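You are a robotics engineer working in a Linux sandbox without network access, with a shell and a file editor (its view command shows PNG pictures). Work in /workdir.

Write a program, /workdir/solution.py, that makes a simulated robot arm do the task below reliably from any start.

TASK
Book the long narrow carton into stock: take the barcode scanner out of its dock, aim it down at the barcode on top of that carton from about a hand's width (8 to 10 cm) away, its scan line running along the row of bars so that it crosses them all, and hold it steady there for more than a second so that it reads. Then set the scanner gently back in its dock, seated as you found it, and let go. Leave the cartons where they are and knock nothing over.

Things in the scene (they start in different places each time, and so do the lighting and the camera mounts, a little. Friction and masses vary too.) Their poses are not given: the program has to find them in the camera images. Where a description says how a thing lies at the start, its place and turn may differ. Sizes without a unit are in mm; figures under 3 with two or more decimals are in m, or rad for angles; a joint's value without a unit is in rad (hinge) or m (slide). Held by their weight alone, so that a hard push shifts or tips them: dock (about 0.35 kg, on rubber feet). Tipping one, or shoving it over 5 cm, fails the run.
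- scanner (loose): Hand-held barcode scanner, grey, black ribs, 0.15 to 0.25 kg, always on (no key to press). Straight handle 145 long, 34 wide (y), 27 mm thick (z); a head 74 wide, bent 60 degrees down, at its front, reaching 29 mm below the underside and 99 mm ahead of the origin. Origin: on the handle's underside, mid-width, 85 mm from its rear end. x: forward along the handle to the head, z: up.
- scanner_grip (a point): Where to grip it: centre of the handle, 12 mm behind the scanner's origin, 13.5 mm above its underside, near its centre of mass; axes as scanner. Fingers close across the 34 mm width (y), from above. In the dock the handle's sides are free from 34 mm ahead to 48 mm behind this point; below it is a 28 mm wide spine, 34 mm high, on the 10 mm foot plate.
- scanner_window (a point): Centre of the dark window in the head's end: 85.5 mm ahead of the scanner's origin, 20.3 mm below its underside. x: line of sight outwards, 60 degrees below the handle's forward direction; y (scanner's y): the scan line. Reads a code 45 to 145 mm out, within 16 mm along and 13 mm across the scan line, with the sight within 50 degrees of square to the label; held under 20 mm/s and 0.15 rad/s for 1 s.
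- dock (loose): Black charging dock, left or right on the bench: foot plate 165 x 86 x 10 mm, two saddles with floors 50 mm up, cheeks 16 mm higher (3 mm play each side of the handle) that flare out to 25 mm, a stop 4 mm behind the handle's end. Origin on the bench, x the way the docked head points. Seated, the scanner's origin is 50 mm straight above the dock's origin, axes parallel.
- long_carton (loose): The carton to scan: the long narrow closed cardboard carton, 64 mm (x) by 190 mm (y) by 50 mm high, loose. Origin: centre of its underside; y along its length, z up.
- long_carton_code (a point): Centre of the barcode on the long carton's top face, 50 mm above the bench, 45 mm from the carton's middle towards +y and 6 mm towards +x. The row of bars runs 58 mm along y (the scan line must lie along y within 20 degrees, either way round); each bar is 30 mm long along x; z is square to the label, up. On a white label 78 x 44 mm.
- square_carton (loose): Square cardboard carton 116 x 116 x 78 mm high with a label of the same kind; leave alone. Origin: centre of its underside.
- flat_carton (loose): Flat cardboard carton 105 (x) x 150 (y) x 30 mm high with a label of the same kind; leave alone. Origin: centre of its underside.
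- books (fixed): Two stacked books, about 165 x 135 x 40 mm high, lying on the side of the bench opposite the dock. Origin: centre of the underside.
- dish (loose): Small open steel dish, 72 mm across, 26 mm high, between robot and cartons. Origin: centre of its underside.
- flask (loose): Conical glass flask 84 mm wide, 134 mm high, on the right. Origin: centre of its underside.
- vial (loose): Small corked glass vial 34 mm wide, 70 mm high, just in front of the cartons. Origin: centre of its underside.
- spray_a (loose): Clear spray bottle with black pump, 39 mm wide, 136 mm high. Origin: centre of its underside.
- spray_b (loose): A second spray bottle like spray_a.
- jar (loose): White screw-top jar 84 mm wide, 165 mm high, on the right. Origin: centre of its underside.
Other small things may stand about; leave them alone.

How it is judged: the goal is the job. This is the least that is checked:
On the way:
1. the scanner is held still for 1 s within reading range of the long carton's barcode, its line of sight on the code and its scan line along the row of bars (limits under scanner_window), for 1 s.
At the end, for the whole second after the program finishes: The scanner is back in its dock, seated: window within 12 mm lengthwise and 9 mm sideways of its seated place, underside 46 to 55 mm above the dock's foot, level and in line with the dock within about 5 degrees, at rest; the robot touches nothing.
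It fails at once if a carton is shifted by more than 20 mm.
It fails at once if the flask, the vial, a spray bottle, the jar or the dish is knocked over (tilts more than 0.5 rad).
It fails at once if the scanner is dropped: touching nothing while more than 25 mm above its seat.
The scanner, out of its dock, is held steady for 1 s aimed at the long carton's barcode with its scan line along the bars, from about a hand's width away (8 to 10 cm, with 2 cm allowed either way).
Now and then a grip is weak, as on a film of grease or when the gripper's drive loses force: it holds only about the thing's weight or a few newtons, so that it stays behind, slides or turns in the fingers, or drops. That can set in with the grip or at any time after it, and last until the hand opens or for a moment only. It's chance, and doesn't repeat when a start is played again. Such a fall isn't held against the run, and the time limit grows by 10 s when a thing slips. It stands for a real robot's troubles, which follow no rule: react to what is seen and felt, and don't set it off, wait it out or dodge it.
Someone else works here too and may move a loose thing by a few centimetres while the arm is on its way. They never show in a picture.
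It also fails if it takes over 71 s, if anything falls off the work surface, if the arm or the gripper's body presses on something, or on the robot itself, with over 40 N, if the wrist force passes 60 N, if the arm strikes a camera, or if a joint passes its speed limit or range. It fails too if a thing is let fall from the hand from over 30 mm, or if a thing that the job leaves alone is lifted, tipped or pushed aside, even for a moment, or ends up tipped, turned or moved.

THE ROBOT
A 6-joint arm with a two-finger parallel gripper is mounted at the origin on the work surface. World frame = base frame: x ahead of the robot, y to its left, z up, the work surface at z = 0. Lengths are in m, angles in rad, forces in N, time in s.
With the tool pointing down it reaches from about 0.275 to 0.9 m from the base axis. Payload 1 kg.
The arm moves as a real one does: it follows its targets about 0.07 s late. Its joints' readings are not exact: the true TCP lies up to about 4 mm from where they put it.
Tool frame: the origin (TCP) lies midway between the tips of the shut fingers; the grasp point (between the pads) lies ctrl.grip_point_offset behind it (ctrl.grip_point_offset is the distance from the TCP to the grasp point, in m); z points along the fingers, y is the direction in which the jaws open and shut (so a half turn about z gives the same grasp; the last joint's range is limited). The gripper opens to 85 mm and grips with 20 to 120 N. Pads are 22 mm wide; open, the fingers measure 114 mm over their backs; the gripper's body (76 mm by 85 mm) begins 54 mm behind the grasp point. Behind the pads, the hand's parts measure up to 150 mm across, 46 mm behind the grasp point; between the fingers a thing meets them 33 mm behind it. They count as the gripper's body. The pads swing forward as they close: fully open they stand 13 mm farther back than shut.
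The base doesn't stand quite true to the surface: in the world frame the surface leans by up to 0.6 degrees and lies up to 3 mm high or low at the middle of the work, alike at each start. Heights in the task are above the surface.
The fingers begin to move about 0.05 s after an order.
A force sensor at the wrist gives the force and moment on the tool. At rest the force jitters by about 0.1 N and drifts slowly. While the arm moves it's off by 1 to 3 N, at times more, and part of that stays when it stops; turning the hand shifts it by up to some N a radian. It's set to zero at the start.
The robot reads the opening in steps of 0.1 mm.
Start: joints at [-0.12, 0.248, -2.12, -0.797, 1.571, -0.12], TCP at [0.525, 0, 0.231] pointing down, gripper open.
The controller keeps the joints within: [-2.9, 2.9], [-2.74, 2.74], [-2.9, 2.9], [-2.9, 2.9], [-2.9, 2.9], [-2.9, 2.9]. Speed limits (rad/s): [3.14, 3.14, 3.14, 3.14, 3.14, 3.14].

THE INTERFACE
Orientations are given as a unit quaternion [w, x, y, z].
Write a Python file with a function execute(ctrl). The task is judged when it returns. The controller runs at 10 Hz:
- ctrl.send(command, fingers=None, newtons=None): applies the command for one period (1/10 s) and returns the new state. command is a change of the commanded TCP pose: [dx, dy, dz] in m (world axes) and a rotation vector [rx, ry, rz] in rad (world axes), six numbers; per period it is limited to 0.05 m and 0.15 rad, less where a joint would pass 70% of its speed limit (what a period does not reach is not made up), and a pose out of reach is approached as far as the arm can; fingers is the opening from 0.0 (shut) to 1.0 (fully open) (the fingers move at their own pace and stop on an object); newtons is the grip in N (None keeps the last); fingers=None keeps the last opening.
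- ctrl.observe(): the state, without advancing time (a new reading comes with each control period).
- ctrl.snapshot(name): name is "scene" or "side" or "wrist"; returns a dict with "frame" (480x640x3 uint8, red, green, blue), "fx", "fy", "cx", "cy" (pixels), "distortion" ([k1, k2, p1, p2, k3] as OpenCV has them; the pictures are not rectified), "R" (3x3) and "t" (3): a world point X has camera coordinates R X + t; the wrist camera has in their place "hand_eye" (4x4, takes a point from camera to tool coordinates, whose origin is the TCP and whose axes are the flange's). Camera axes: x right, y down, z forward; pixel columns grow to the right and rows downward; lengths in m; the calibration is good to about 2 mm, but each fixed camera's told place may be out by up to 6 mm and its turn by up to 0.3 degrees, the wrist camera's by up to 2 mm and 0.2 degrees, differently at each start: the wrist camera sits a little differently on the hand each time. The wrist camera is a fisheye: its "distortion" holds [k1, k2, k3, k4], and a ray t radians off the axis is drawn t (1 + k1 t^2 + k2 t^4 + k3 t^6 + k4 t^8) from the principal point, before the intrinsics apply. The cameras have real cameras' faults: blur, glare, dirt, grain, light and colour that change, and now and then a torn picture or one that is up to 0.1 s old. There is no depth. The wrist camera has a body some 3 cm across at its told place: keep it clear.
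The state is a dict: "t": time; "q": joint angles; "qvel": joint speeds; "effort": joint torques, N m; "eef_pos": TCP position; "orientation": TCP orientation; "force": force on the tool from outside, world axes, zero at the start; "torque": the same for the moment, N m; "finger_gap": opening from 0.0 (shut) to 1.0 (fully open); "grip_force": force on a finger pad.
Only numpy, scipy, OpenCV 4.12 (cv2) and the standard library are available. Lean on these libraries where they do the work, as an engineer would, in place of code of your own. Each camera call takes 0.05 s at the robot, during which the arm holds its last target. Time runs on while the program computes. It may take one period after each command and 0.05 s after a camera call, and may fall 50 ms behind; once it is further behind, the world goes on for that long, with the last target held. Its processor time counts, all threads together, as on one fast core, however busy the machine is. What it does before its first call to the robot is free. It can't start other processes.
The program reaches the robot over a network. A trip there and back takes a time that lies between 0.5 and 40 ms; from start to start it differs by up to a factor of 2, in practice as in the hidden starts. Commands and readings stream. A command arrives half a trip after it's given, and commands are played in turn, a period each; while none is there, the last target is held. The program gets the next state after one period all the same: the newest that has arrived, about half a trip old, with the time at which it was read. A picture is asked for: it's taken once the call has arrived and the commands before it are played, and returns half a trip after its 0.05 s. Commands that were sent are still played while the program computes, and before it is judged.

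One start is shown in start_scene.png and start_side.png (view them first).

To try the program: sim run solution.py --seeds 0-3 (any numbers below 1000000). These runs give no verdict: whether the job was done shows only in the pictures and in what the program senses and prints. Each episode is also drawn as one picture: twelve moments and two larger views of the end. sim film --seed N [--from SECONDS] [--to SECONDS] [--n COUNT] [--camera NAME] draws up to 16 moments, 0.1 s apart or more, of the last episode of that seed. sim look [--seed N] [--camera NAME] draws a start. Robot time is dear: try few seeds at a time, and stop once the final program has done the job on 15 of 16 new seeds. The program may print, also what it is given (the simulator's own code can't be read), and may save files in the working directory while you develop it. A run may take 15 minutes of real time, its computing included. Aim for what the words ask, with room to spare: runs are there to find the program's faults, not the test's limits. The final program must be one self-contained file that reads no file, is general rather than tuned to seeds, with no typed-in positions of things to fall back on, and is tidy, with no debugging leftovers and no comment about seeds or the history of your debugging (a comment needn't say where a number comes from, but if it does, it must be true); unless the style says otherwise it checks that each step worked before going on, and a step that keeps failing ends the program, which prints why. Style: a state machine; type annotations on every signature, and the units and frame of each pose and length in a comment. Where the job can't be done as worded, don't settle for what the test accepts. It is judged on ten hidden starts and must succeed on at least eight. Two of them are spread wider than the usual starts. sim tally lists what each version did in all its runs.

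```bash
cd /workdir; ls -la; sim --help; nproc; python3 -c "import cv2,scipy,numpy;print(cv2.__version__,scipy.__version__,numpy.__version__)"
```

View /workdir/start_scene.png

View /workdir/start_side.png

```text
total 860
drwxr-xr-x  3 agent agent   4096 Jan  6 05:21 .
drwxr-xr-x 23 root  root    4096 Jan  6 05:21 ..
drwxr-xr-x  2 agent agent   4096 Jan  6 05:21 pics
-rw-r--r--  1 agent agent 399269 Jan  1  1970 start_scene.png
-rw-r--r--  1 agent agent 464061 Jan  1  1970 start_side.png
usage: sim [-h] {run,look,film,tally} ...

positional arguments:
  {run,look,film,tally}

options:
  -h, --help            show this help message and exit
4
4.12.0 1.16.1 2.3.5
```

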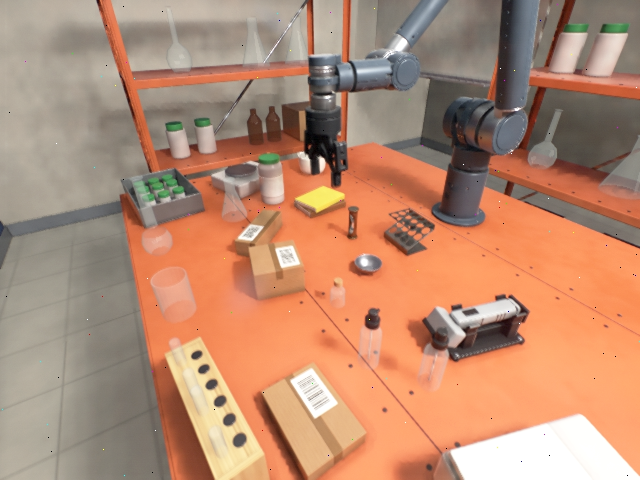

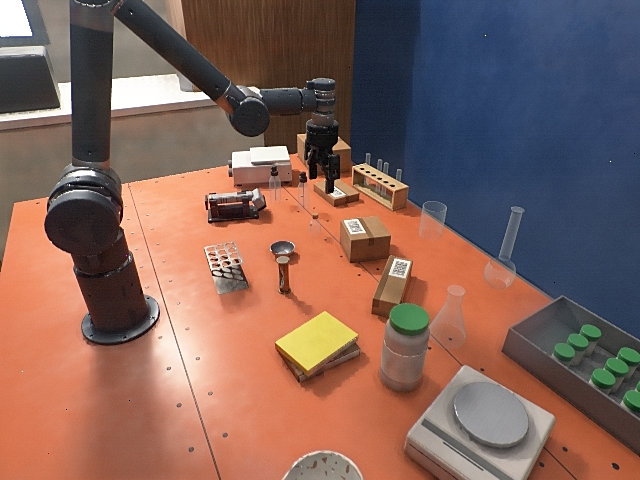

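```bash
cd /workdir; for c in run look film tally; do sim $c --help; done; ls pics; sim look --seed 1; sim look --seed 1 --camera wrist; sim tally
```

```text
usage: sim run [-h] [--seeds SEEDS] [--film] program

positional arguments:
  program

options:
  -h, --help     show this help message and exit
  --seeds SEEDS
  --film
usage: sim look [-h] [--seed SEED] [--camera CAMERA]

options:
  -h, --help       show this help message and exit
  --seed SEED
  --camera CAMERA
usage: sim film [-h] [--seed SEED] [--from START] [--to STOP] [--n N]
                [--camera CAMERA]

options:
  -h, --help       show this help message and exit
  --seed SEED
  --from START
  --to STOP
  --n N
  --camera CAMERA
usage: sim tally [-h] [program]

positional arguments:
  program

options:
  -h, --help  show this help message and exit
picture: /workdir/pics/look_1.png
picture: /workdir/pics/look_2.png
no runs yet
```

View /workdir/pics/look_1.png

View /workdir/pics/look_2.png

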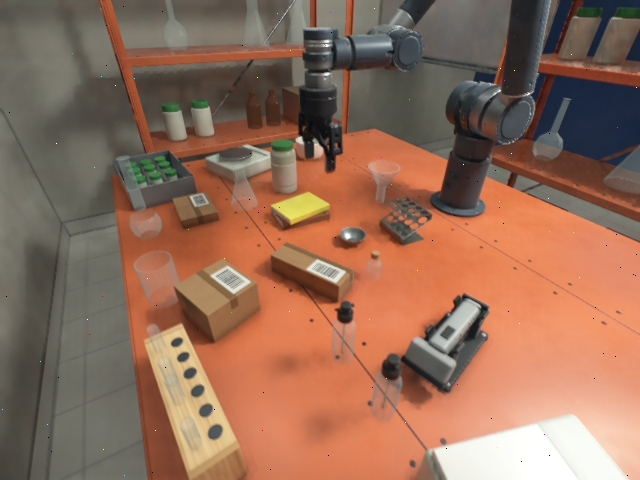

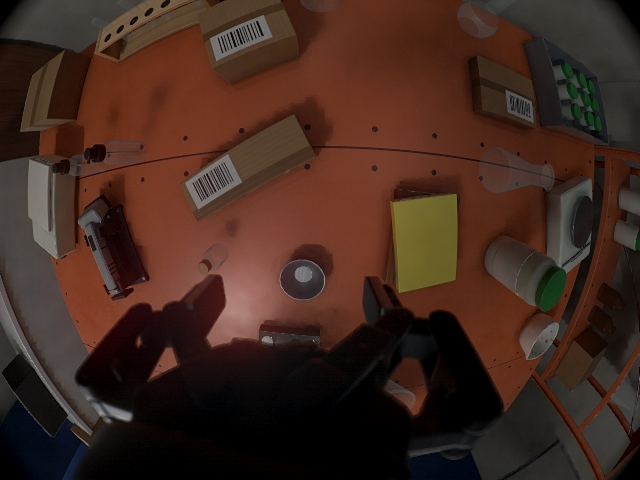

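```bash
cd /workdir; for s in 2 3 4 5 6 7 8 9 10 11 12 13; do sim look --seed $s --camera wrist; sim look --seed $s --camera scene;  done >/dev/null; ls pics; python3 -c "
import cv2,numpy as np
w=[cv2.imread(f'pics/look_{i}.png') for i in range(3,27,2)]
s=[cv2.imread(f'pics/look_{i}.png') for i in range(4,27,2)]
for n,l in (('w',w),('s',s)):
  cv2.imwrite(f'm_{n}.png',np.vstack([np.hstack(l[i:i+3]) for i in range(0,12,3)]))
"
```

View /workdir/m_w.png

View /workdir/m_s.png

```text
look_1.png
look_10.png
look_11.png
look_12.png
look_13.png
look_14.png
look_15.png
look_16.png
look_17.png
look_18.png
look_19.png
look_2.png
look_20.png
look_21.png
look_22.png
look_23.png
look_24.png
look_25.png
look_26.png
look_3.png
look_4.png
look_5.png
look_6.png
look_7.png
look_8.png
look_9.png
```

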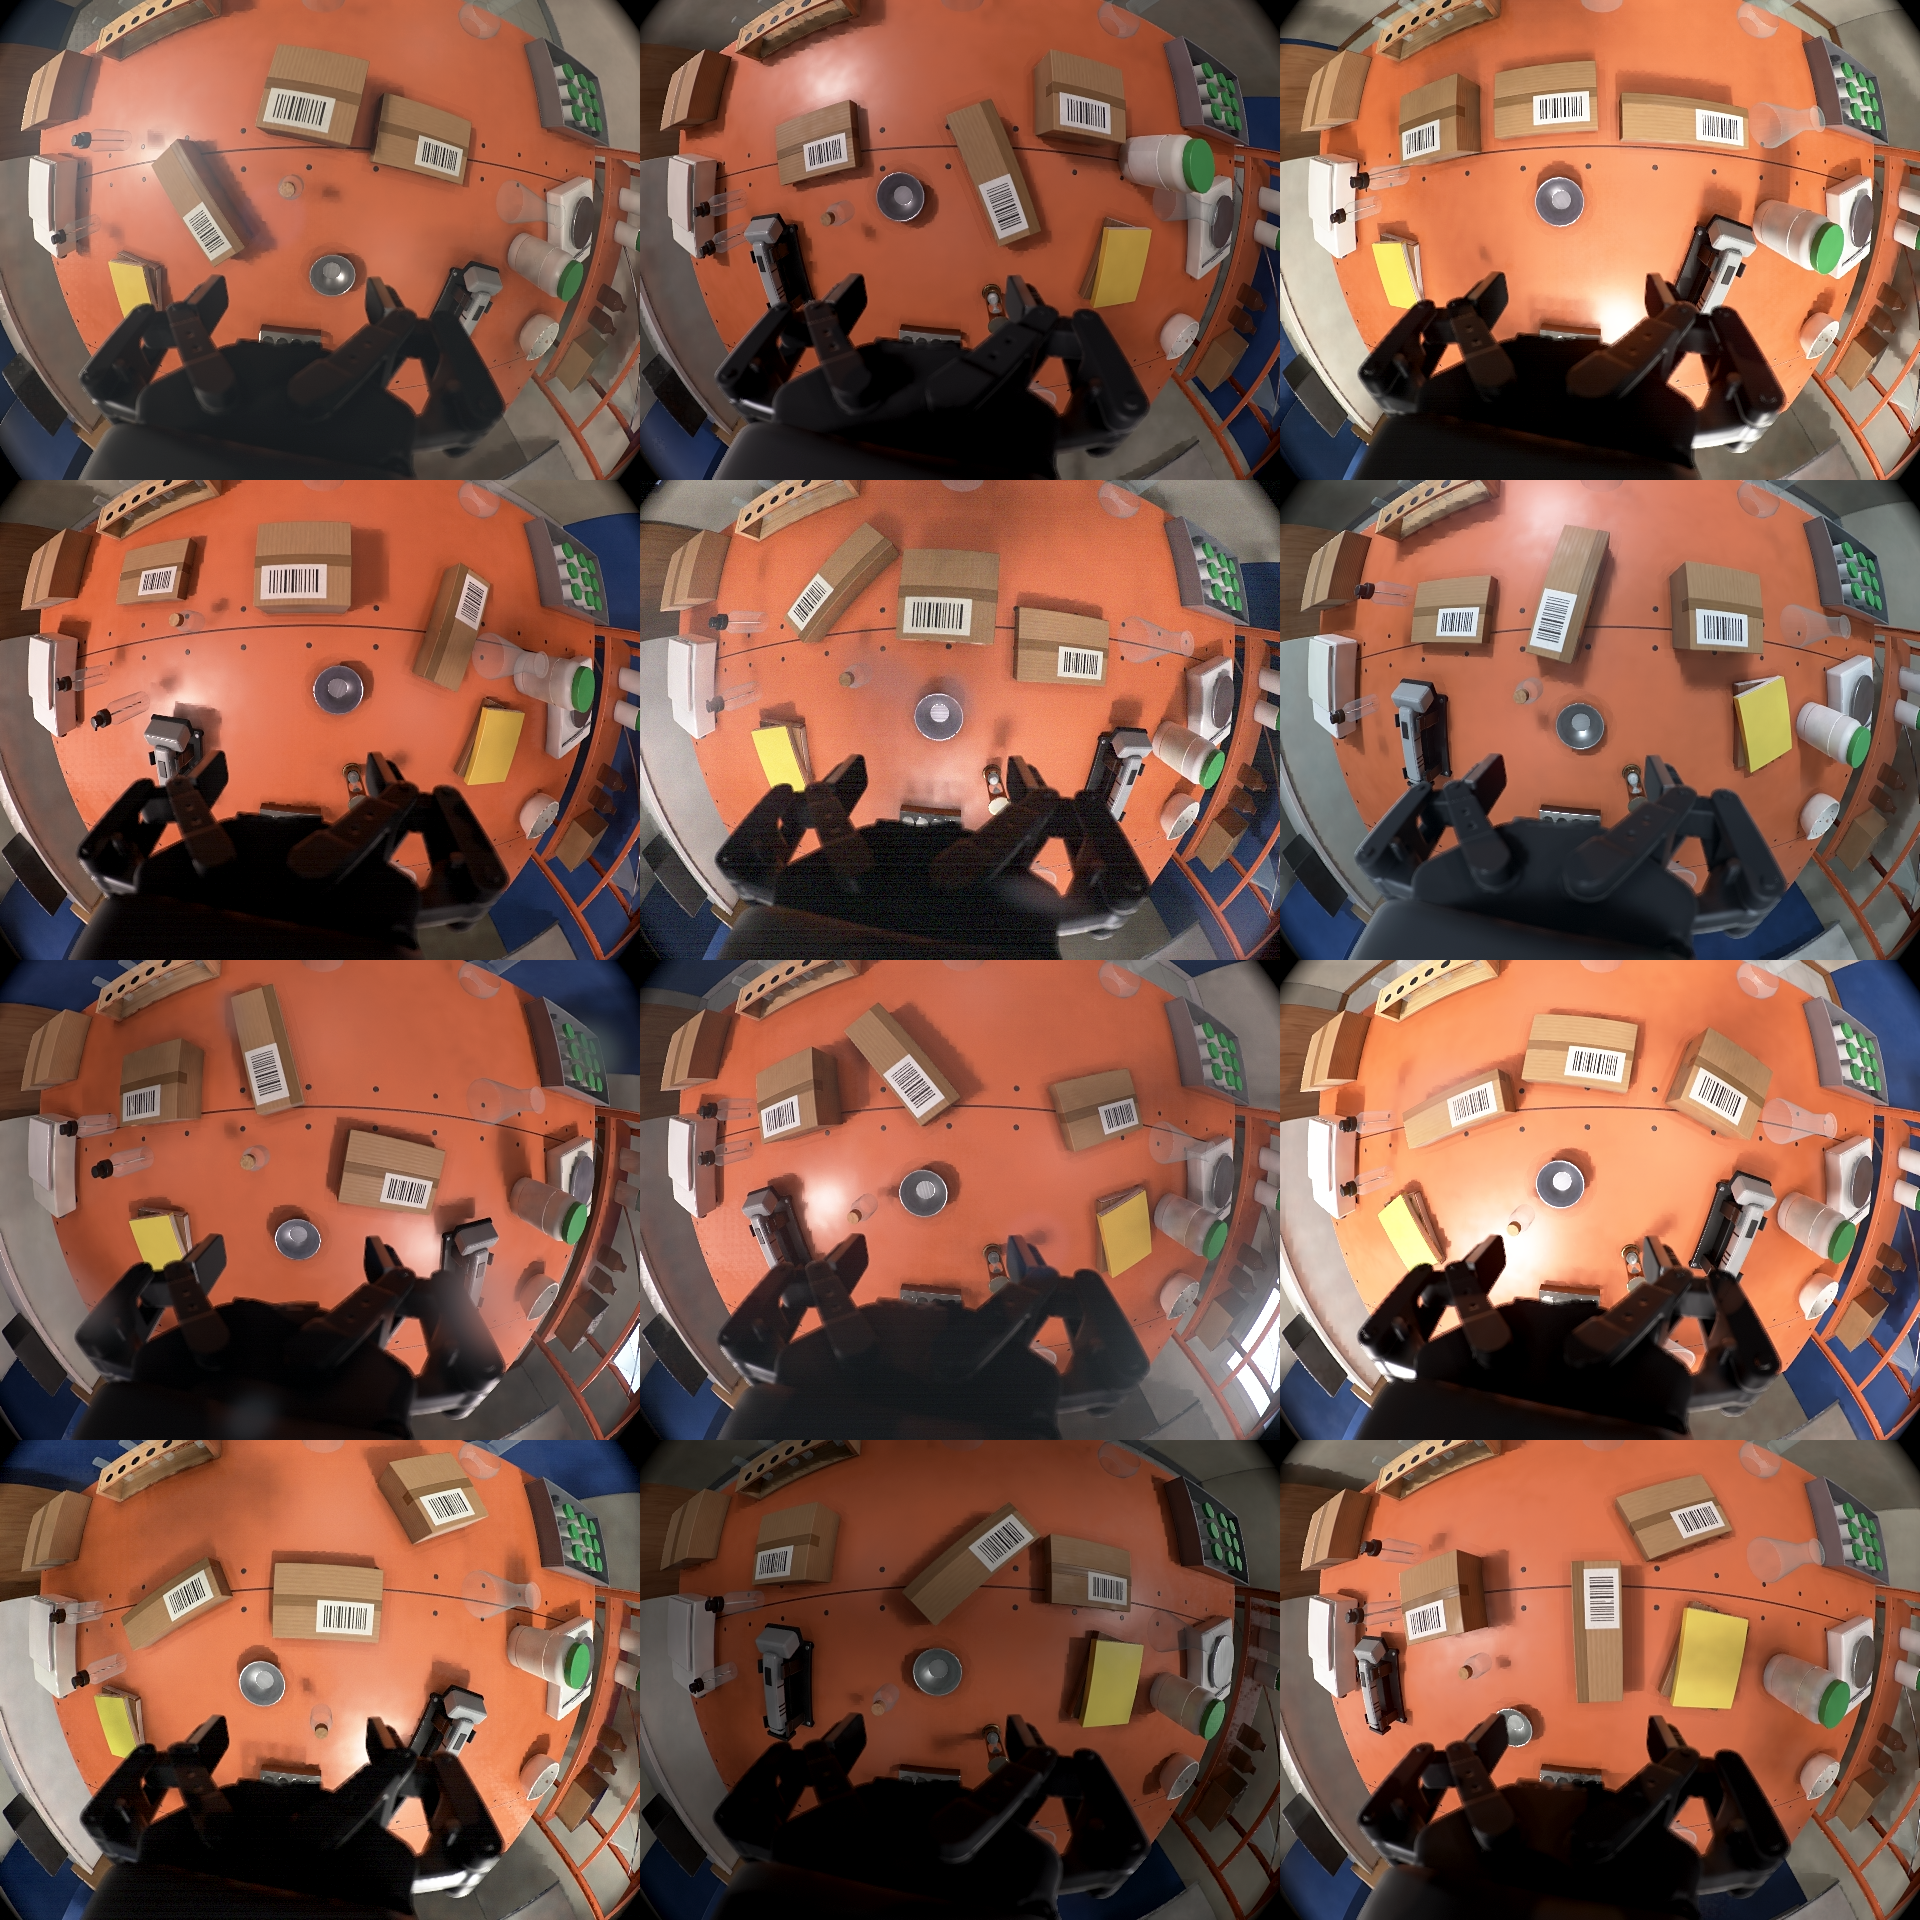

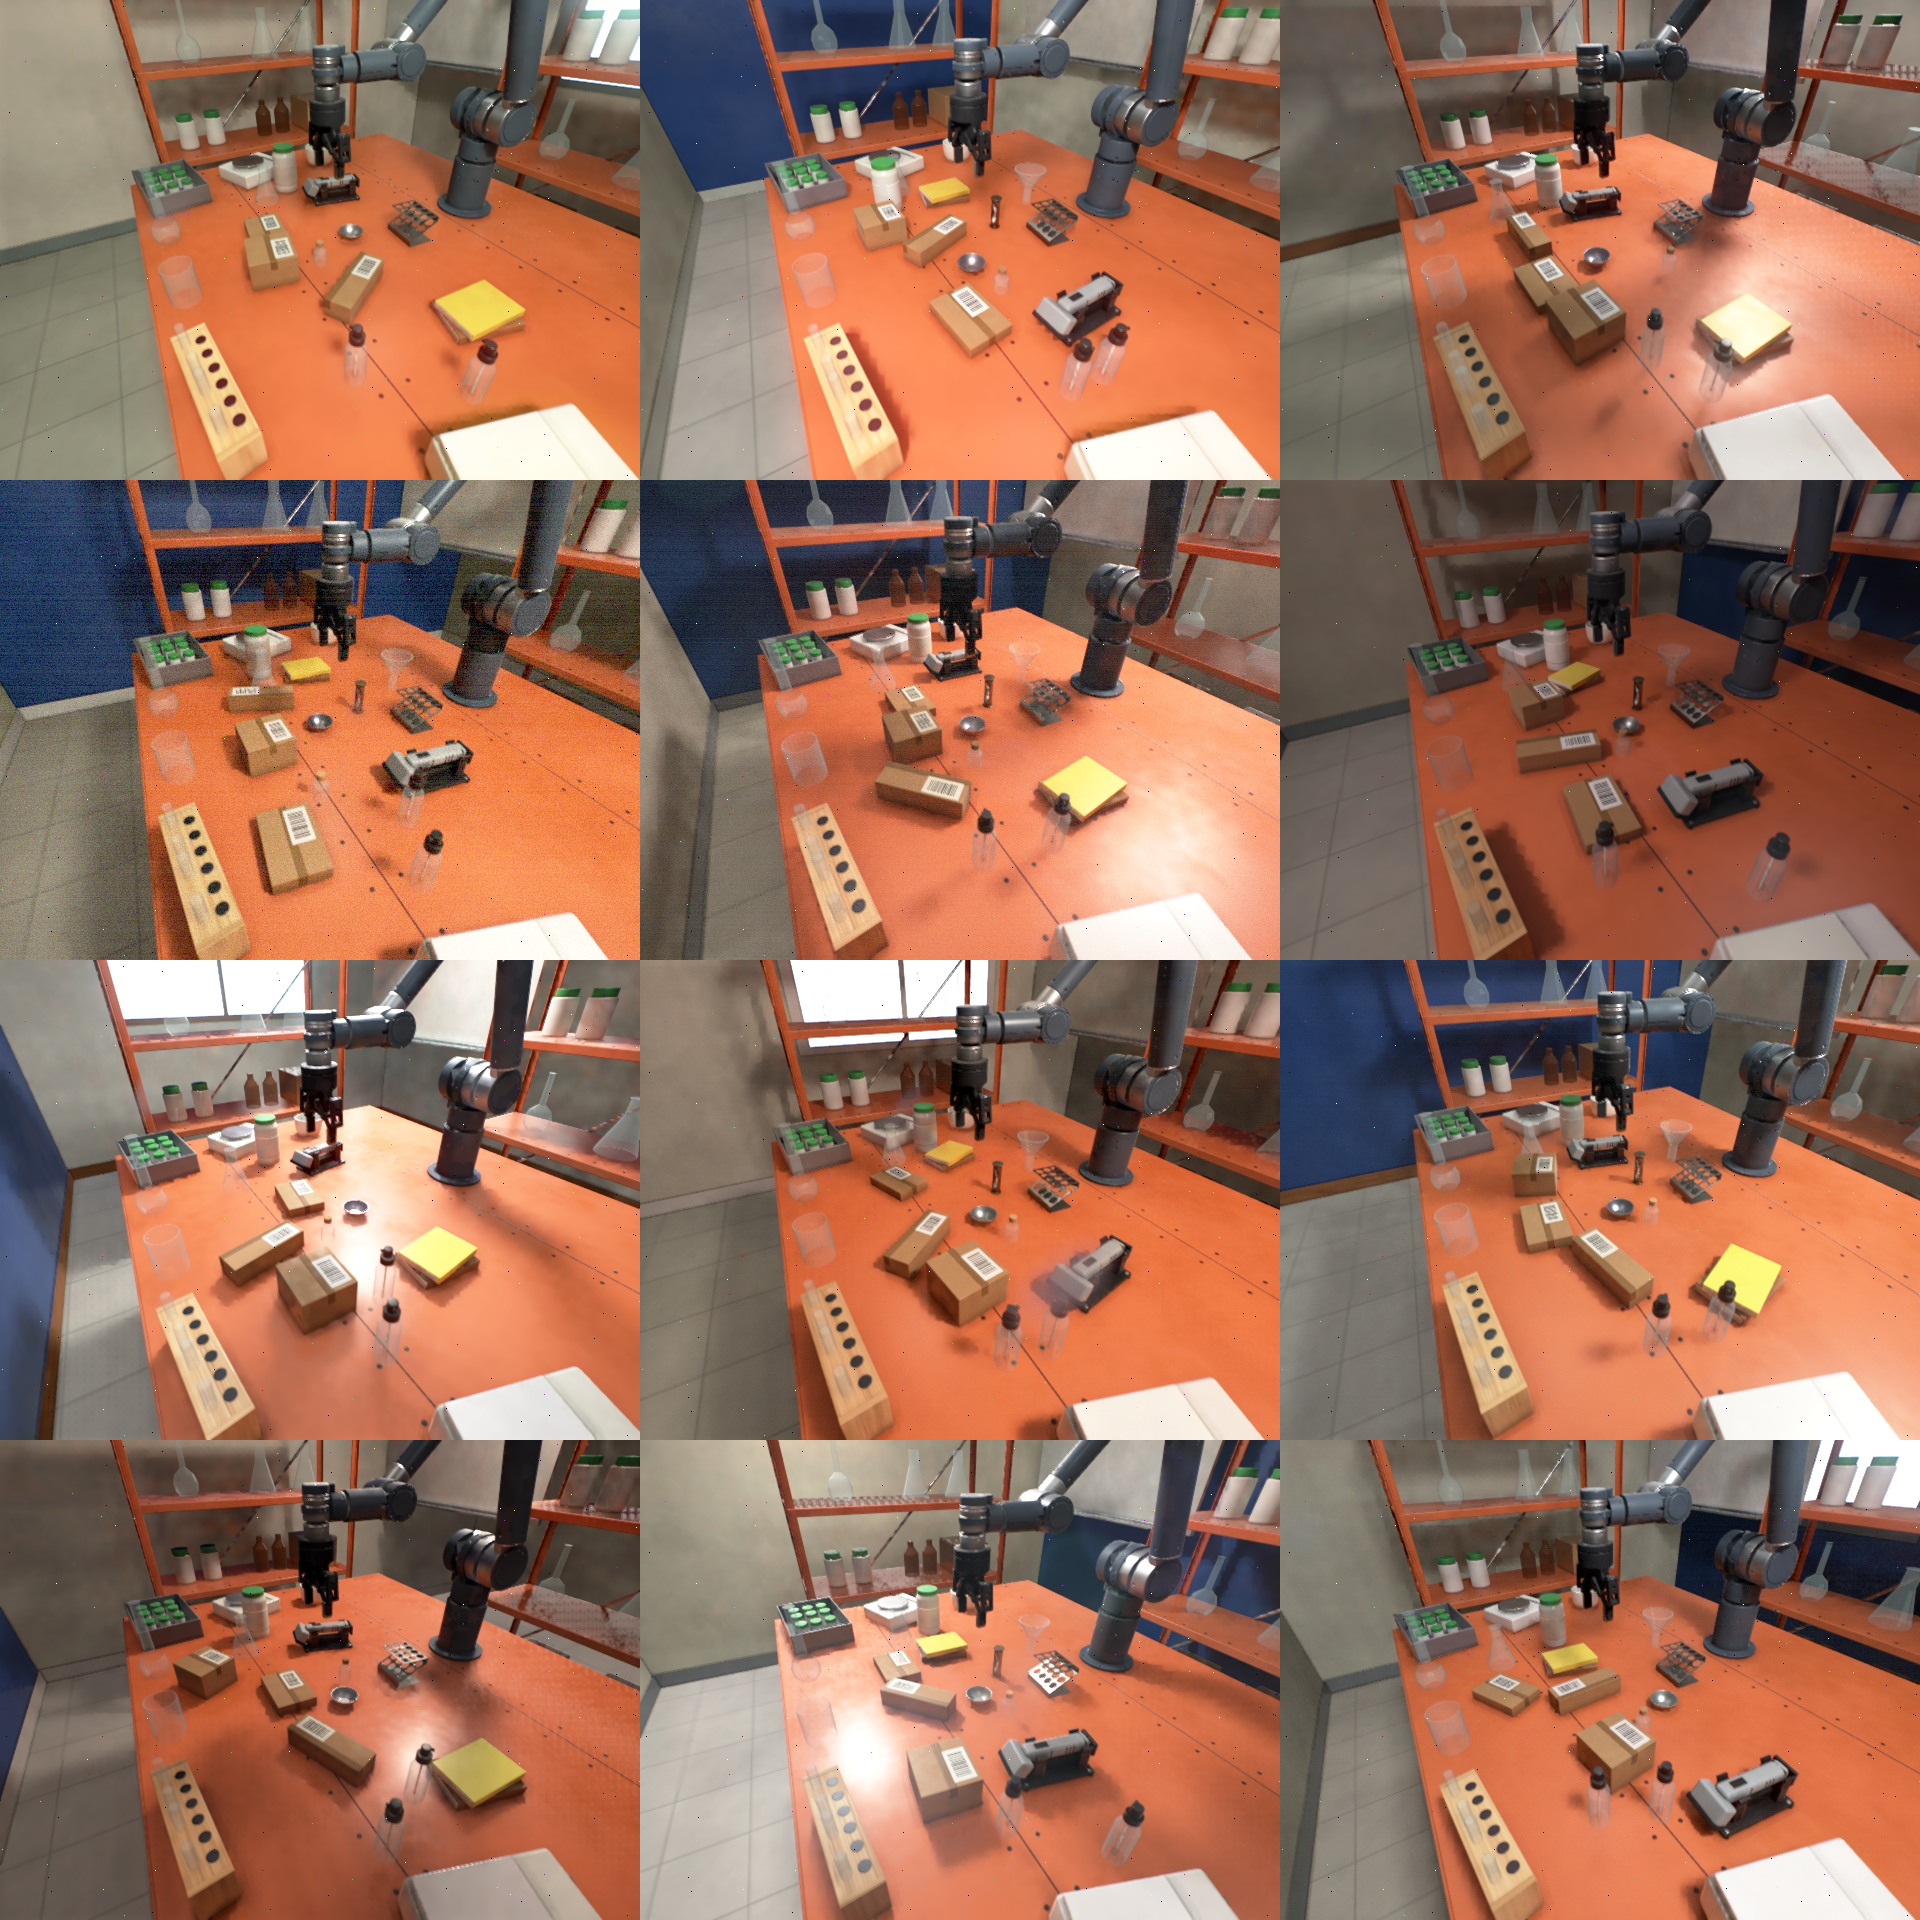

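```bash
cd /workdir; mkdir -p data; cat > probe.py <<'E'
import numpy as np, pickle, time, os
from scipy.spatial.transform import Rotation as Ro
def rot(s):
    w,x,y,z=s['orientation']; return Ro.from_quat([x,y,z,w])
def execute(ctrl):
    s=ctrl.observe(); print(s, ctrl.grip_point_offset, [a for a in dir(ctrl) if a[0]!='_'])
    rec=[];log=[]
    def snap(n):
        d=ctrl.snapshot(n); rec.append((n,d,ctrl.observe())); return d
    for n in ('scene','side','wrist'):
        d=snap(n); print(n,{k:v for k,v in d.items() if k!='frame'})
    P=np.array(s['eef_pos']); R=rot(s)
    def go(p,r):
        nonlocal P,R
        p=np.array(p); dp=p-P; dr=(r*R.inv()).as_rotvec()
        n=int(max(np.linalg.norm(dp)/0.02,np.linalg.norm(dr)/0.08,4))+1
        u=np.linspace(0,1,n+1); u=u*u*(3-2*u)
        for k in np.diff(u):
            log.append(ctrl.send(list(dp*k)+list(dr*k)))
        for k in range(4): log.append(ctrl.send([0]*6))
        P=p;R=r
        print(p,log[-1]['eef_pos'],log[-1]['q'],log[-1]['force'])
    R0=R
    for p in ([.48,0,.33],[.40,.25,.25],[.40,-.25,.25]):
        go(p,R0); snap('wrist'); snap('scene'); snap('side')
    pickle.dump((rec,log),open(f'data/probe_{len(os.listdir("data"))}.pkl','wb'))
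E
sim run probe.py --seeds 1; ls data
```

```text
seed 1: ran (7.74 s)
  peaks (forces smoothed over 0.04 s; joint_speed as a share of its limit): {'wrist_N': 1.79, 'joint_speed': 0.26}
  printed:
    {'t': 0.0, 'q': array([-0.12006221,  0.24763252, -2.12673305, -0.79081828,  1.57084876,
           -0.12009924]), 'qvel': array([-0.00112706,  0.00049601, -0.00045901,  0.00103797, -0.00083101,
            0.00055565]), 'effort': array([-1.92226444e-02, -2.76714843e+01,  1.18513007e+01, -3.48114932e+00,
            6.00597962e-02,  5.91702431e-02]), 'eef_pos': array([0.52051662, 0.00058174, 0.22735466]), 'orientation': array([-7.89756243e-04,  9.99979676e-01,  1.83508200e-05, -6.32638744e-03]), 'force': array([0., 0., 0.]), 'torque': array([0.00882684, 0.00588422, 0.00332605]), 'grip_force': 0.0, 'finger_gap': 0.9998477751756438} 0.0187 ['MotionError', 'grip_point_offset', 'observe', 'send', 'snapshot']
    scene {'fx': 330.26666666666665, 'fy': 330.26666666666665, 'cx': 319.5, 'cy': 239.5, 'distortion': array([-0.0033,  0.0014,  0.    ,  0.    ,  0.    ]), 'R': array([[-0.8699182 ,  0.49315096,  0.00666729],
           [ 0.28216527,  0.50873608, -0.81336976],
           [-0.40450596, -0.70568388, -0.58170885]]), 't': array([ 0.45098145, -0.12398226,  1.08087067])}
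    side {'fx': 431.4, 'fy': 430.9333333333333, 'cx': 329.1466666666667, 'cy': 240.1, 'distortion': array([-5.457e-02,  6.415e-02,  2.800e-04, -1.000e-05, -2.073e-02]), 'R': array([[ 0.88050785, -0.47342199, -0.02403218],
           [-0.26594497, -0.45138713, -0.85177634],
           [ 0.39240183,  0.75638699, -0.52335411]]), 't': array([-0.47251627,  0.20806493,  1.0185573 ])}
    wrist {'fx': 247.508, 'fy': 247.56799999999998, 'cx': 319.156, 'cy': 237.292, 'distortion': array([-0.02238,  0.00092, -0.00021, -0.00045]), 'hand_eye': array([[ 1.85418861e-03, -9.63467846e-01, -2.67817610e-01,
             6.80185852e-02],
           [ 9.99998241e-01,  1.71099983e-03,  7.68030246e-04,
             1.52814727e-02],
           [-2.81736561e-04, -2.67818563e-01,  9.63469324e-01,
            -1.42705545e-01],
           [ 0.00000000e+00,  0.00000000e+00,  0.00000000e+00,
             1.00000000e+00]])}
    [0.48 0.   0.33] [ 4.83514157e-01 -2.73291576e-04  3.33740837e-01] [-0.13106252 -0.01366653 -2.04669497 -0.4611853   1.57083322 -0.13125108] [-0.2631822  -0.06935734 -0.08454282]
    [0.4  0.25 0.25] [0.40459917 0.24939441 0.25426382] [ 0.41961874  0.09544187 -2.22164282 -0.74692197  1.57083758  0.41982123] [-0.12364086  0.08150673  0.20935231]
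    [ 0.4  -0.25  0.25] [ 0.40452396 -0.25056522  0.25413171] [-0.68717951  0.09695679 -2.22039986 -0.74716681  1.57082739 -0.68732074] [-0.11943651  0.19559611 -0.15190724]
seed 1 drawn, picture: /workdir/pics/film_1_1.png
1 run
probe_0.pkl
```

```bash
cd /workdir; python3 -c "
import pickle,cv2,numpy as np
np.set_printoptions(precision=4,suppress=True,linewidth=200)
rec,log=pickle.load(open('data/probe_0.pkl','rb'))
for n,d,s in rec: print(n,s['t'],s['eef_pos'],s['orientation'])
for s in log[:40]: print(round(s['t'],3),s['eef_pos'],s['orientation'],s['force'],s['torque'])
w=[d['frame'][...,::-1] for n,d,s in rec if n=='wrist']
cv2.imwrite('m.png',np.vstack([np.hstack(w[:2]),np.hstack(w[2:])]))
for n,d,s in rec[:2]: print(-d['R'].T@d['t'])
"
```

View /workdir/m.png

View /workdir/pics/film_1_1.png

```text
scene 0.05 [0.5205 0.0006 0.2274] [-0.0008  1.      0.     -0.0063]
side 0.1083 [0.5205 0.0006 0.2274] [-0.0008  1.      0.     -0.0063]
wrist 0.1583 [0.5205 0.0006 0.2274] [-0.0008  1.      0.     -0.0063]
wrist 1.2167 [ 0.4837 -0.0004  0.3337] [-0.0001  1.      0.     -0.0005]
scene 1.2667 [ 0.4839 -0.0004  0.3337] [-0.0001  1.      0.     -0.0006]
side 1.325 [ 0.484  -0.0005  0.3337] [-0.0001  1.     -0.     -0.0006]
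wrist 3.175 [0.4046 0.2494 0.2542] [-0.0001  1.     -0.0001  0.0003]
scene 3.2333 [0.4046 0.2494 0.2541] [-0.0001  1.     -0.0001  0.0002]
side 3.2833 [0.4045 0.2494 0.254 ] [-0.      1.     -0.0001  0.    ]
wrist 6.3417 [ 0.4045 -0.2506  0.2541] [0.0002 1.     0.0001 0.0002]
scene 6.3917 [ 0.4045 -0.2506  0.2541] [0.0002 1.     0.0001 0.0002]
side 6.4417 [ 0.4046 -0.2506  0.2541] [0.0002 1.     0.0001 0.0003]
0.258 [0.5192 0.0005 0.229 ] [-0.0007  1.     -0.0001 -0.0069] [ 0.386  -0.1148 -1.9128] [-0.0217 -0.0047  0.0063]
0.358 [0.515  0.0009 0.2406] [-0.0007  1.      0.0002 -0.0069] [ 0.0265 -0.6184 -1.7216] [-0.0357 -0.0179  0.    ]
0.458 [0.5077 0.0011 0.2629] [-0.0005  1.      0.0006 -0.0049] [-0.2257 -0.302  -0.5817] [-0.0222 -0.0183 -0.0014]
0.558 [0.4986 0.0012 0.289 ] [-0.0004  1.      0.0008 -0.0028] [1.0131 1.0628 1.3646] [0.0021 0.001  0.0069]
0.658 [0.4902 0.0011 0.3131] [-0.0002  1.      0.0009 -0.0007] [0.2338 0.3671 0.4763] [0.0224 0.0136 0.0074]
0.758 [0.4847 0.0011 0.3295] [-0.      1.      0.001   0.0013] [-0.3555  1.0703  1.0259] [0.0348 0.0296 0.0126]
0.858 [0.4825 0.0009 0.3337] [-0.0001  1.      0.0009  0.0001] [-0.4507  0.5715  0.7811] [0.0355 0.0299 0.006 ]
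0.958 [0.4821 0.0004 0.3331] [-0.0002  1.      0.0005 -0.0013] [-0.2461  0.5076 -0.6982] [0.019  0.0518 0.0102]
1.058 [ 0.4832 -0.      0.3342] [-0.      1.      0.0002 -0.    ] [ 0.0549 -0.2378  0.3832] [-0.0026 -0.0044  0.0045]
1.158 [ 0.4835 -0.0003  0.3337] [-0.0001  1.      0.0001 -0.0005] [-0.2632 -0.0694 -0.0845] [-0.0015  0.0093 -0.0007]
1.425 [ 0.484  -0.0004  0.3336] [ 0.0001  1.     -0.0007 -0.0007] [ 0.3287 -0.4243  0.0009] [-0.0465  0.0077 -0.0038]
1.525 [0.4835 0.0047 0.3325] [ 0.0002  1.     -0.002   0.0002] [ 0.6818 -0.7768  1.259 ] [-0.06   -0.0215  0.0108]
1.625 [0.4786 0.0174 0.3263] [-0.0001  1.     -0.0018 -0.0022] [-0.2682  0.1656 -0.8573] [-0.0372 -0.0071  0.0093]
1.725 [0.4732 0.0353 0.3213] [-0.      1.     -0.0012 -0.0014] [-0.5196 -0.5926  0.3115] [-0.0322 -0.0238 -0.0023]
1.825 [0.4664 0.0567 0.3146] [ 0.      1.     -0.0009 -0.0014] [0.7167 0.6105 1.4293] [-0.0116 -0.0038 -0.0097]
1.925 [0.4585 0.0809 0.3072] [ 0.      1.     -0.0008 -0.0012] [ 1.0871 -0.3002  0.1444] [ 0.0009 -0.0138  0.0086]
2.025 [0.4506 0.1069 0.3009] [-0.0002  1.     -0.0006  0.0011] [-0.1297  0.045   0.1162] [ 0.0082 -0.0197 -0.002 ]
2.125 [0.4419 0.1336 0.2923] [-0.0002  1.     -0.0005  0.0008] [-0.4679  1.5201  0.1341] [0.018  0.0184 0.0038]
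2.225 [0.4335 0.1598 0.2839] [-0.0003  1.     -0.0003  0.0008] [ 1.8656  1.1204 -0.2412] [ 0.0206  0.0125 -0.0003]
2.325 [0.4256 0.1846 0.2759] [-0.0003  1.     -0.0001  0.0006] [0.3498 0.3373 0.4431] [0.0235 0.0303 0.0035]
2.425 [0.4184 0.2068 0.2687] [-0.0003  1.      0.0001  0.0004] [-0.1739 -0.3177 -0.1623] [0.0122 0.0298 0.0076]
2.525 [0.4124 0.2254 0.2626] [-0.0002  1.      0.0003  0.0002] [-0.4504  1.0312  0.6367] [ 0.0124  0.0283 -0.0024]
2.625 [0.4079 0.2392 0.258 ] [-0.0002  1.      0.0004  0.0001] [-0.1543  0.7145  0.3476] [ 0.0135  0.0235 -0.0008]
2.725 [0.4052 0.2471 0.2551] [-0.0001  1.      0.0005 -0.0001] [-0.2033 -0.2496 -0.2935] [0.0186 0.0312 0.0049]
2.825 [0.4047 0.2495 0.2544] [-0.0002  1.      0.0002  0.0002] [-0.0229  0.2469 -0.0225] [0.0133 0.0185 0.0056]
2.925 [0.4047 0.2495 0.2544] [-0.0002  1.     -0.0001  0.0004] [-0.2268  0.1916  0.2043] [0.0147 0.0148 0.0042]
3.025 [0.4046 0.2494 0.2543] [-0.0001  1.     -0.0001  0.0002] [ 0.0432 -0.1653  0.149 ] [ 0.0106  0.0213 -0.0057]
3.125 [0.4046 0.2494 0.2543] [-0.0001  1.     -0.0001  0.0003] [-0.1236  0.0815  0.2094] [0.017  0.     0.0203]
3.383 [0.4043 0.2492 0.2537] [ 0.0001  1.      0.     -0.0002] [ 0.2003 -0.1646  0.0615] [-0.0025 -0.0016  0.0041]
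3.483 [0.4036 0.2462 0.2521] [ 0.0007  1.      0.0013 -0.0018] [ 0.6348  0.5501 -0.4776] [ 0.0172 -0.0146  0.0051]
3.583 [0.4037 0.2383 0.2522] [ 0.0007  1.      0.0013 -0.0017] [-0.2765  0.0582 -0.9707] [0.0309 0.0113 0.0125]
3.683 [0.4041 0.2267 0.2531] [ 0.0003  1.      0.0009 -0.0008] [-0.2209  0.1692 -0.91  ] [0.0091 0.002  0.0015]
3.783 [0.4043 0.2117 0.2536] [ 0.0001  1.      0.0005 -0.0004] [0.5698 0.7468 0.2837] [-0.0011 -0.0001 -0.0064]
3.883 [0.4044 0.1942 0.2538] [ 0.0001  1.      0.0003 -0.0002] [-0.1186 -0.0772 -0.3421] [0.0038 0.0017 0.0055]
3.983 [0.4044 0.1741 0.2539] [ 0.      1.      0.0003 -0.0001] [-0.4828  0.7412 -0.4386] [ 0.0034  0.0084 -0.0039]
4.083 [0.4044 0.1517 0.254 ] [-0.      1.      0.0003  0.0001] [-0.0533 -0.0701  0.2213] [0.005  0.0161 0.0146]
4.183 [0.4045 0.1275 0.2542] [-0.0001  1.      0.0004  0.0004] [-0.3357 -0.1598  0.0963] [ 0.0101  0.0103 -0.0022]
4.283 [0.4048 0.1017 0.2544] [-0.0001  1.      0.0004  0.001 ] [ 0.3374  0.3965 -0.3696] [0.0041 0.0044 0.0057]
4.383 [0.4051 0.0747 0.2547] [-0.0001  1.      0.0003  0.0017] [0.2328 0.7447 1.1011] [ 0.0193  0.0119 -0.002 ]
4.483 [0.4053 0.0466 0.255 ] [0.     1.     0.0003 0.0024] [-0.0432  0.7107  0.5561] [0.0115 0.0085 0.0008]
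[0.8645 0.6034 0.5249]
[ 0.0717 -0.9002  0.6989]
```

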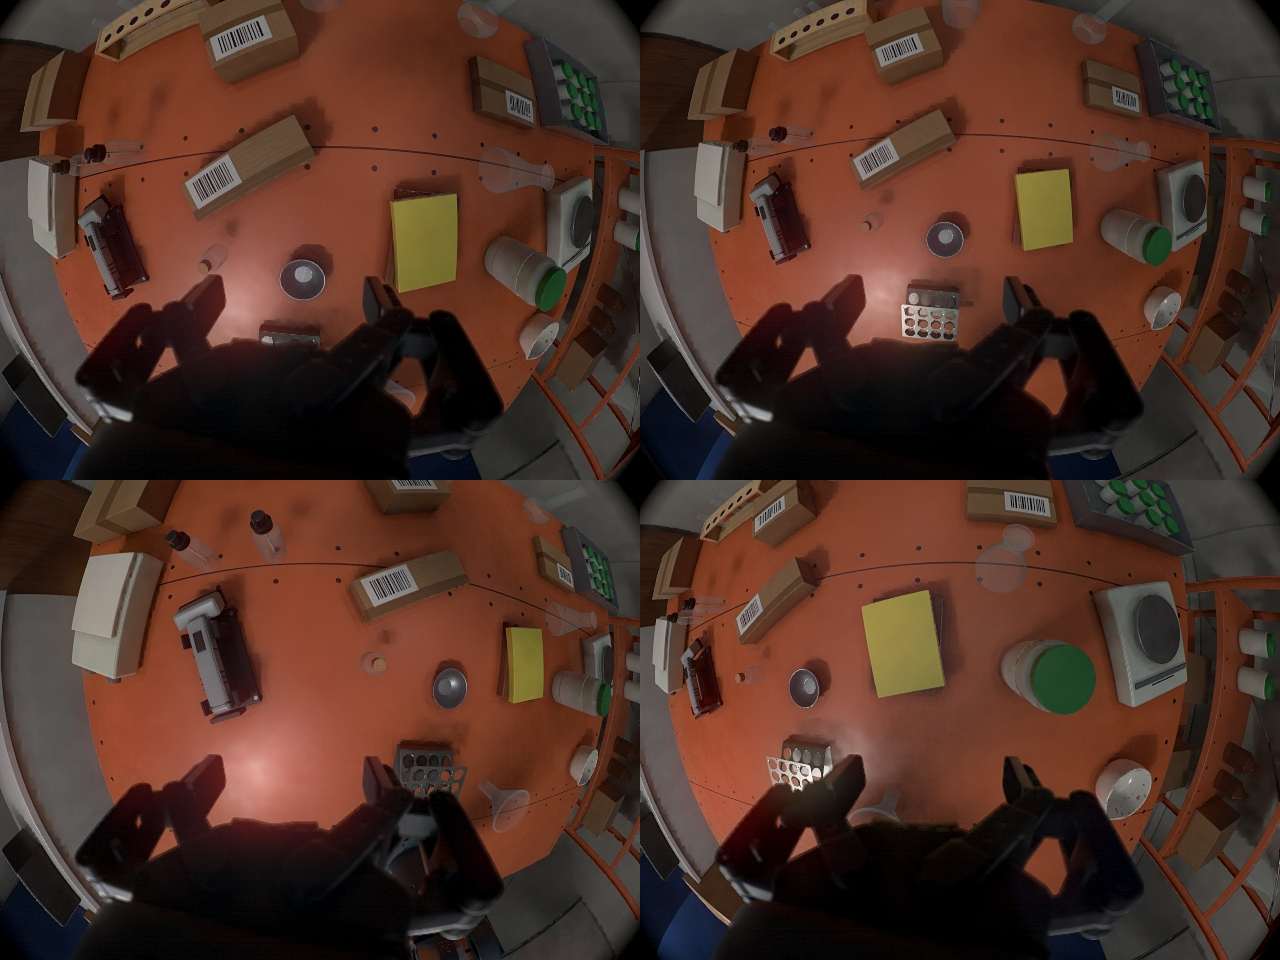

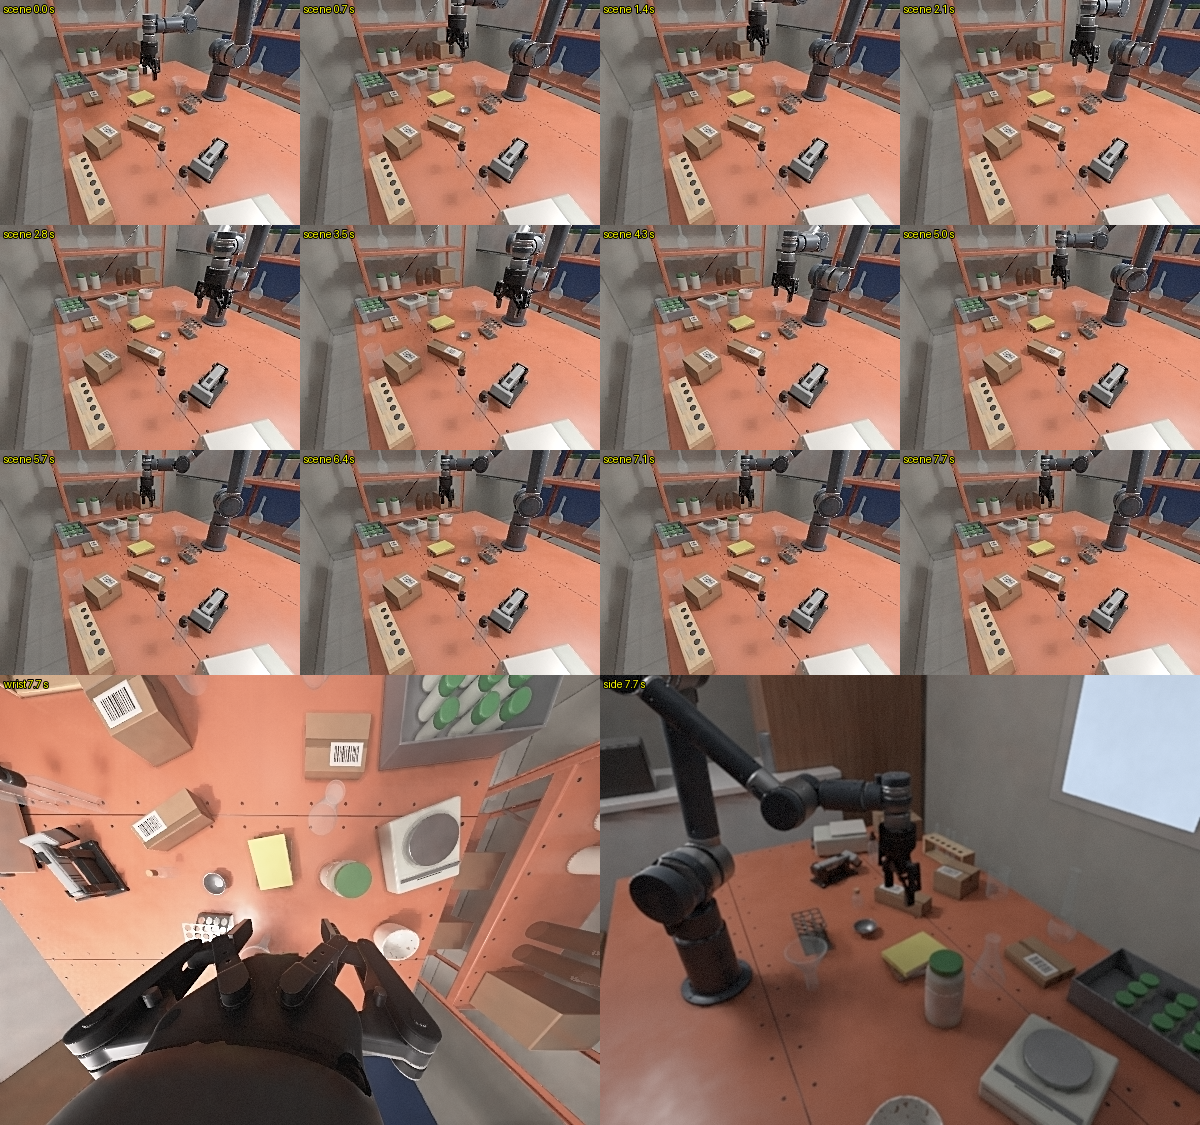

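```bash
cd /workdir; cat > lib.py <<'E'
import numpy as np, cv2, pickle
from scipy.spatial.transform import Rotation as Ro
np.set_printoptions(precision=4,suppress=True,linewidth=200)
def T_of(s):
    w,x,y,z=s['orientation']; T=np.eye(4); T[:3,:3]=Ro.from_quat([x,y,z,w]).as_matrix(); T[:3,3]=s['eef_pos']; return T
class Cam:
    def __init__(s,d,st):
        s.d=d; s.img=d['frame']; s.f=np.array([d['fx'],d['fy']]); s.c=np.array([d['cx'],d['cy']]); s.k=d['distortion']
        s.fish='hand_eye' in d
        if s.fish:
            T=np.linalg.inv(T_of(st)@d['hand_eye']); s.R=T[:3,:3]; s.t=T[:3,3]
        else: s.R=d['R']; s.t=d['t']
        s.o=-s.R.T@s.t
    def proj(s,X):
        P=X@s.R.T+s.t; k=s.k
        if s.fish:
            r=np.hypot(P[...,0],P[...,1])+1e-12; t=np.arctan2(r,P[...,2]); t2=t*t
            g=t*(1+t2*(k[0]+t2*(k[1]+t2*(k[2]+t2*k[3]))))/r
            return P[...,:2]*g[...,None]*s.f+s.c
        p=P[...,:2]/P[...,2:]; r2=(p*p).sum(-1,keepdims=True)
        return p*(1+r2*(k[0]+r2*(k[1]+r2*k[4])))*s.f+s.c
    def plane(s,o,u,v,w,h,res):
        a,b=np.meshgrid((np.arange(w)-w/2)*res,(np.arange(h)-h/2)*res)
        X=np.array(o)+a[...,None]*np.array(u)+b[...,None]*np.array(v)
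        m=s.proj(X).astype(np.float32)
        return cv2.remap(s.img,m,None,cv2.INTER_CUBIC)
def save(n,im,g=0.7): cv2.imwrite(n,(255*(im[...,::-1]/255.)**g).astype(np.uint8))
E
python3 -c "
from lib import *
rec,log=pickle.load(open('data/probe_0.pkl','rb'))
C=[Cam(d,s) for n,d,s in rec]
ims=[C[i].plane([.45,.35,.077],[0,-1,0],[-1,0,0],600,600,.0005) for i in (6,3,0,1)]
for im in ims:
  for k in range(0,600,100): im[k]=200;im[:,k]=200
save('m.png',np.vstack([np.hstack(ims[:2]),np.hstack(ims[2:])]))
"
```

View /workdir/m.png

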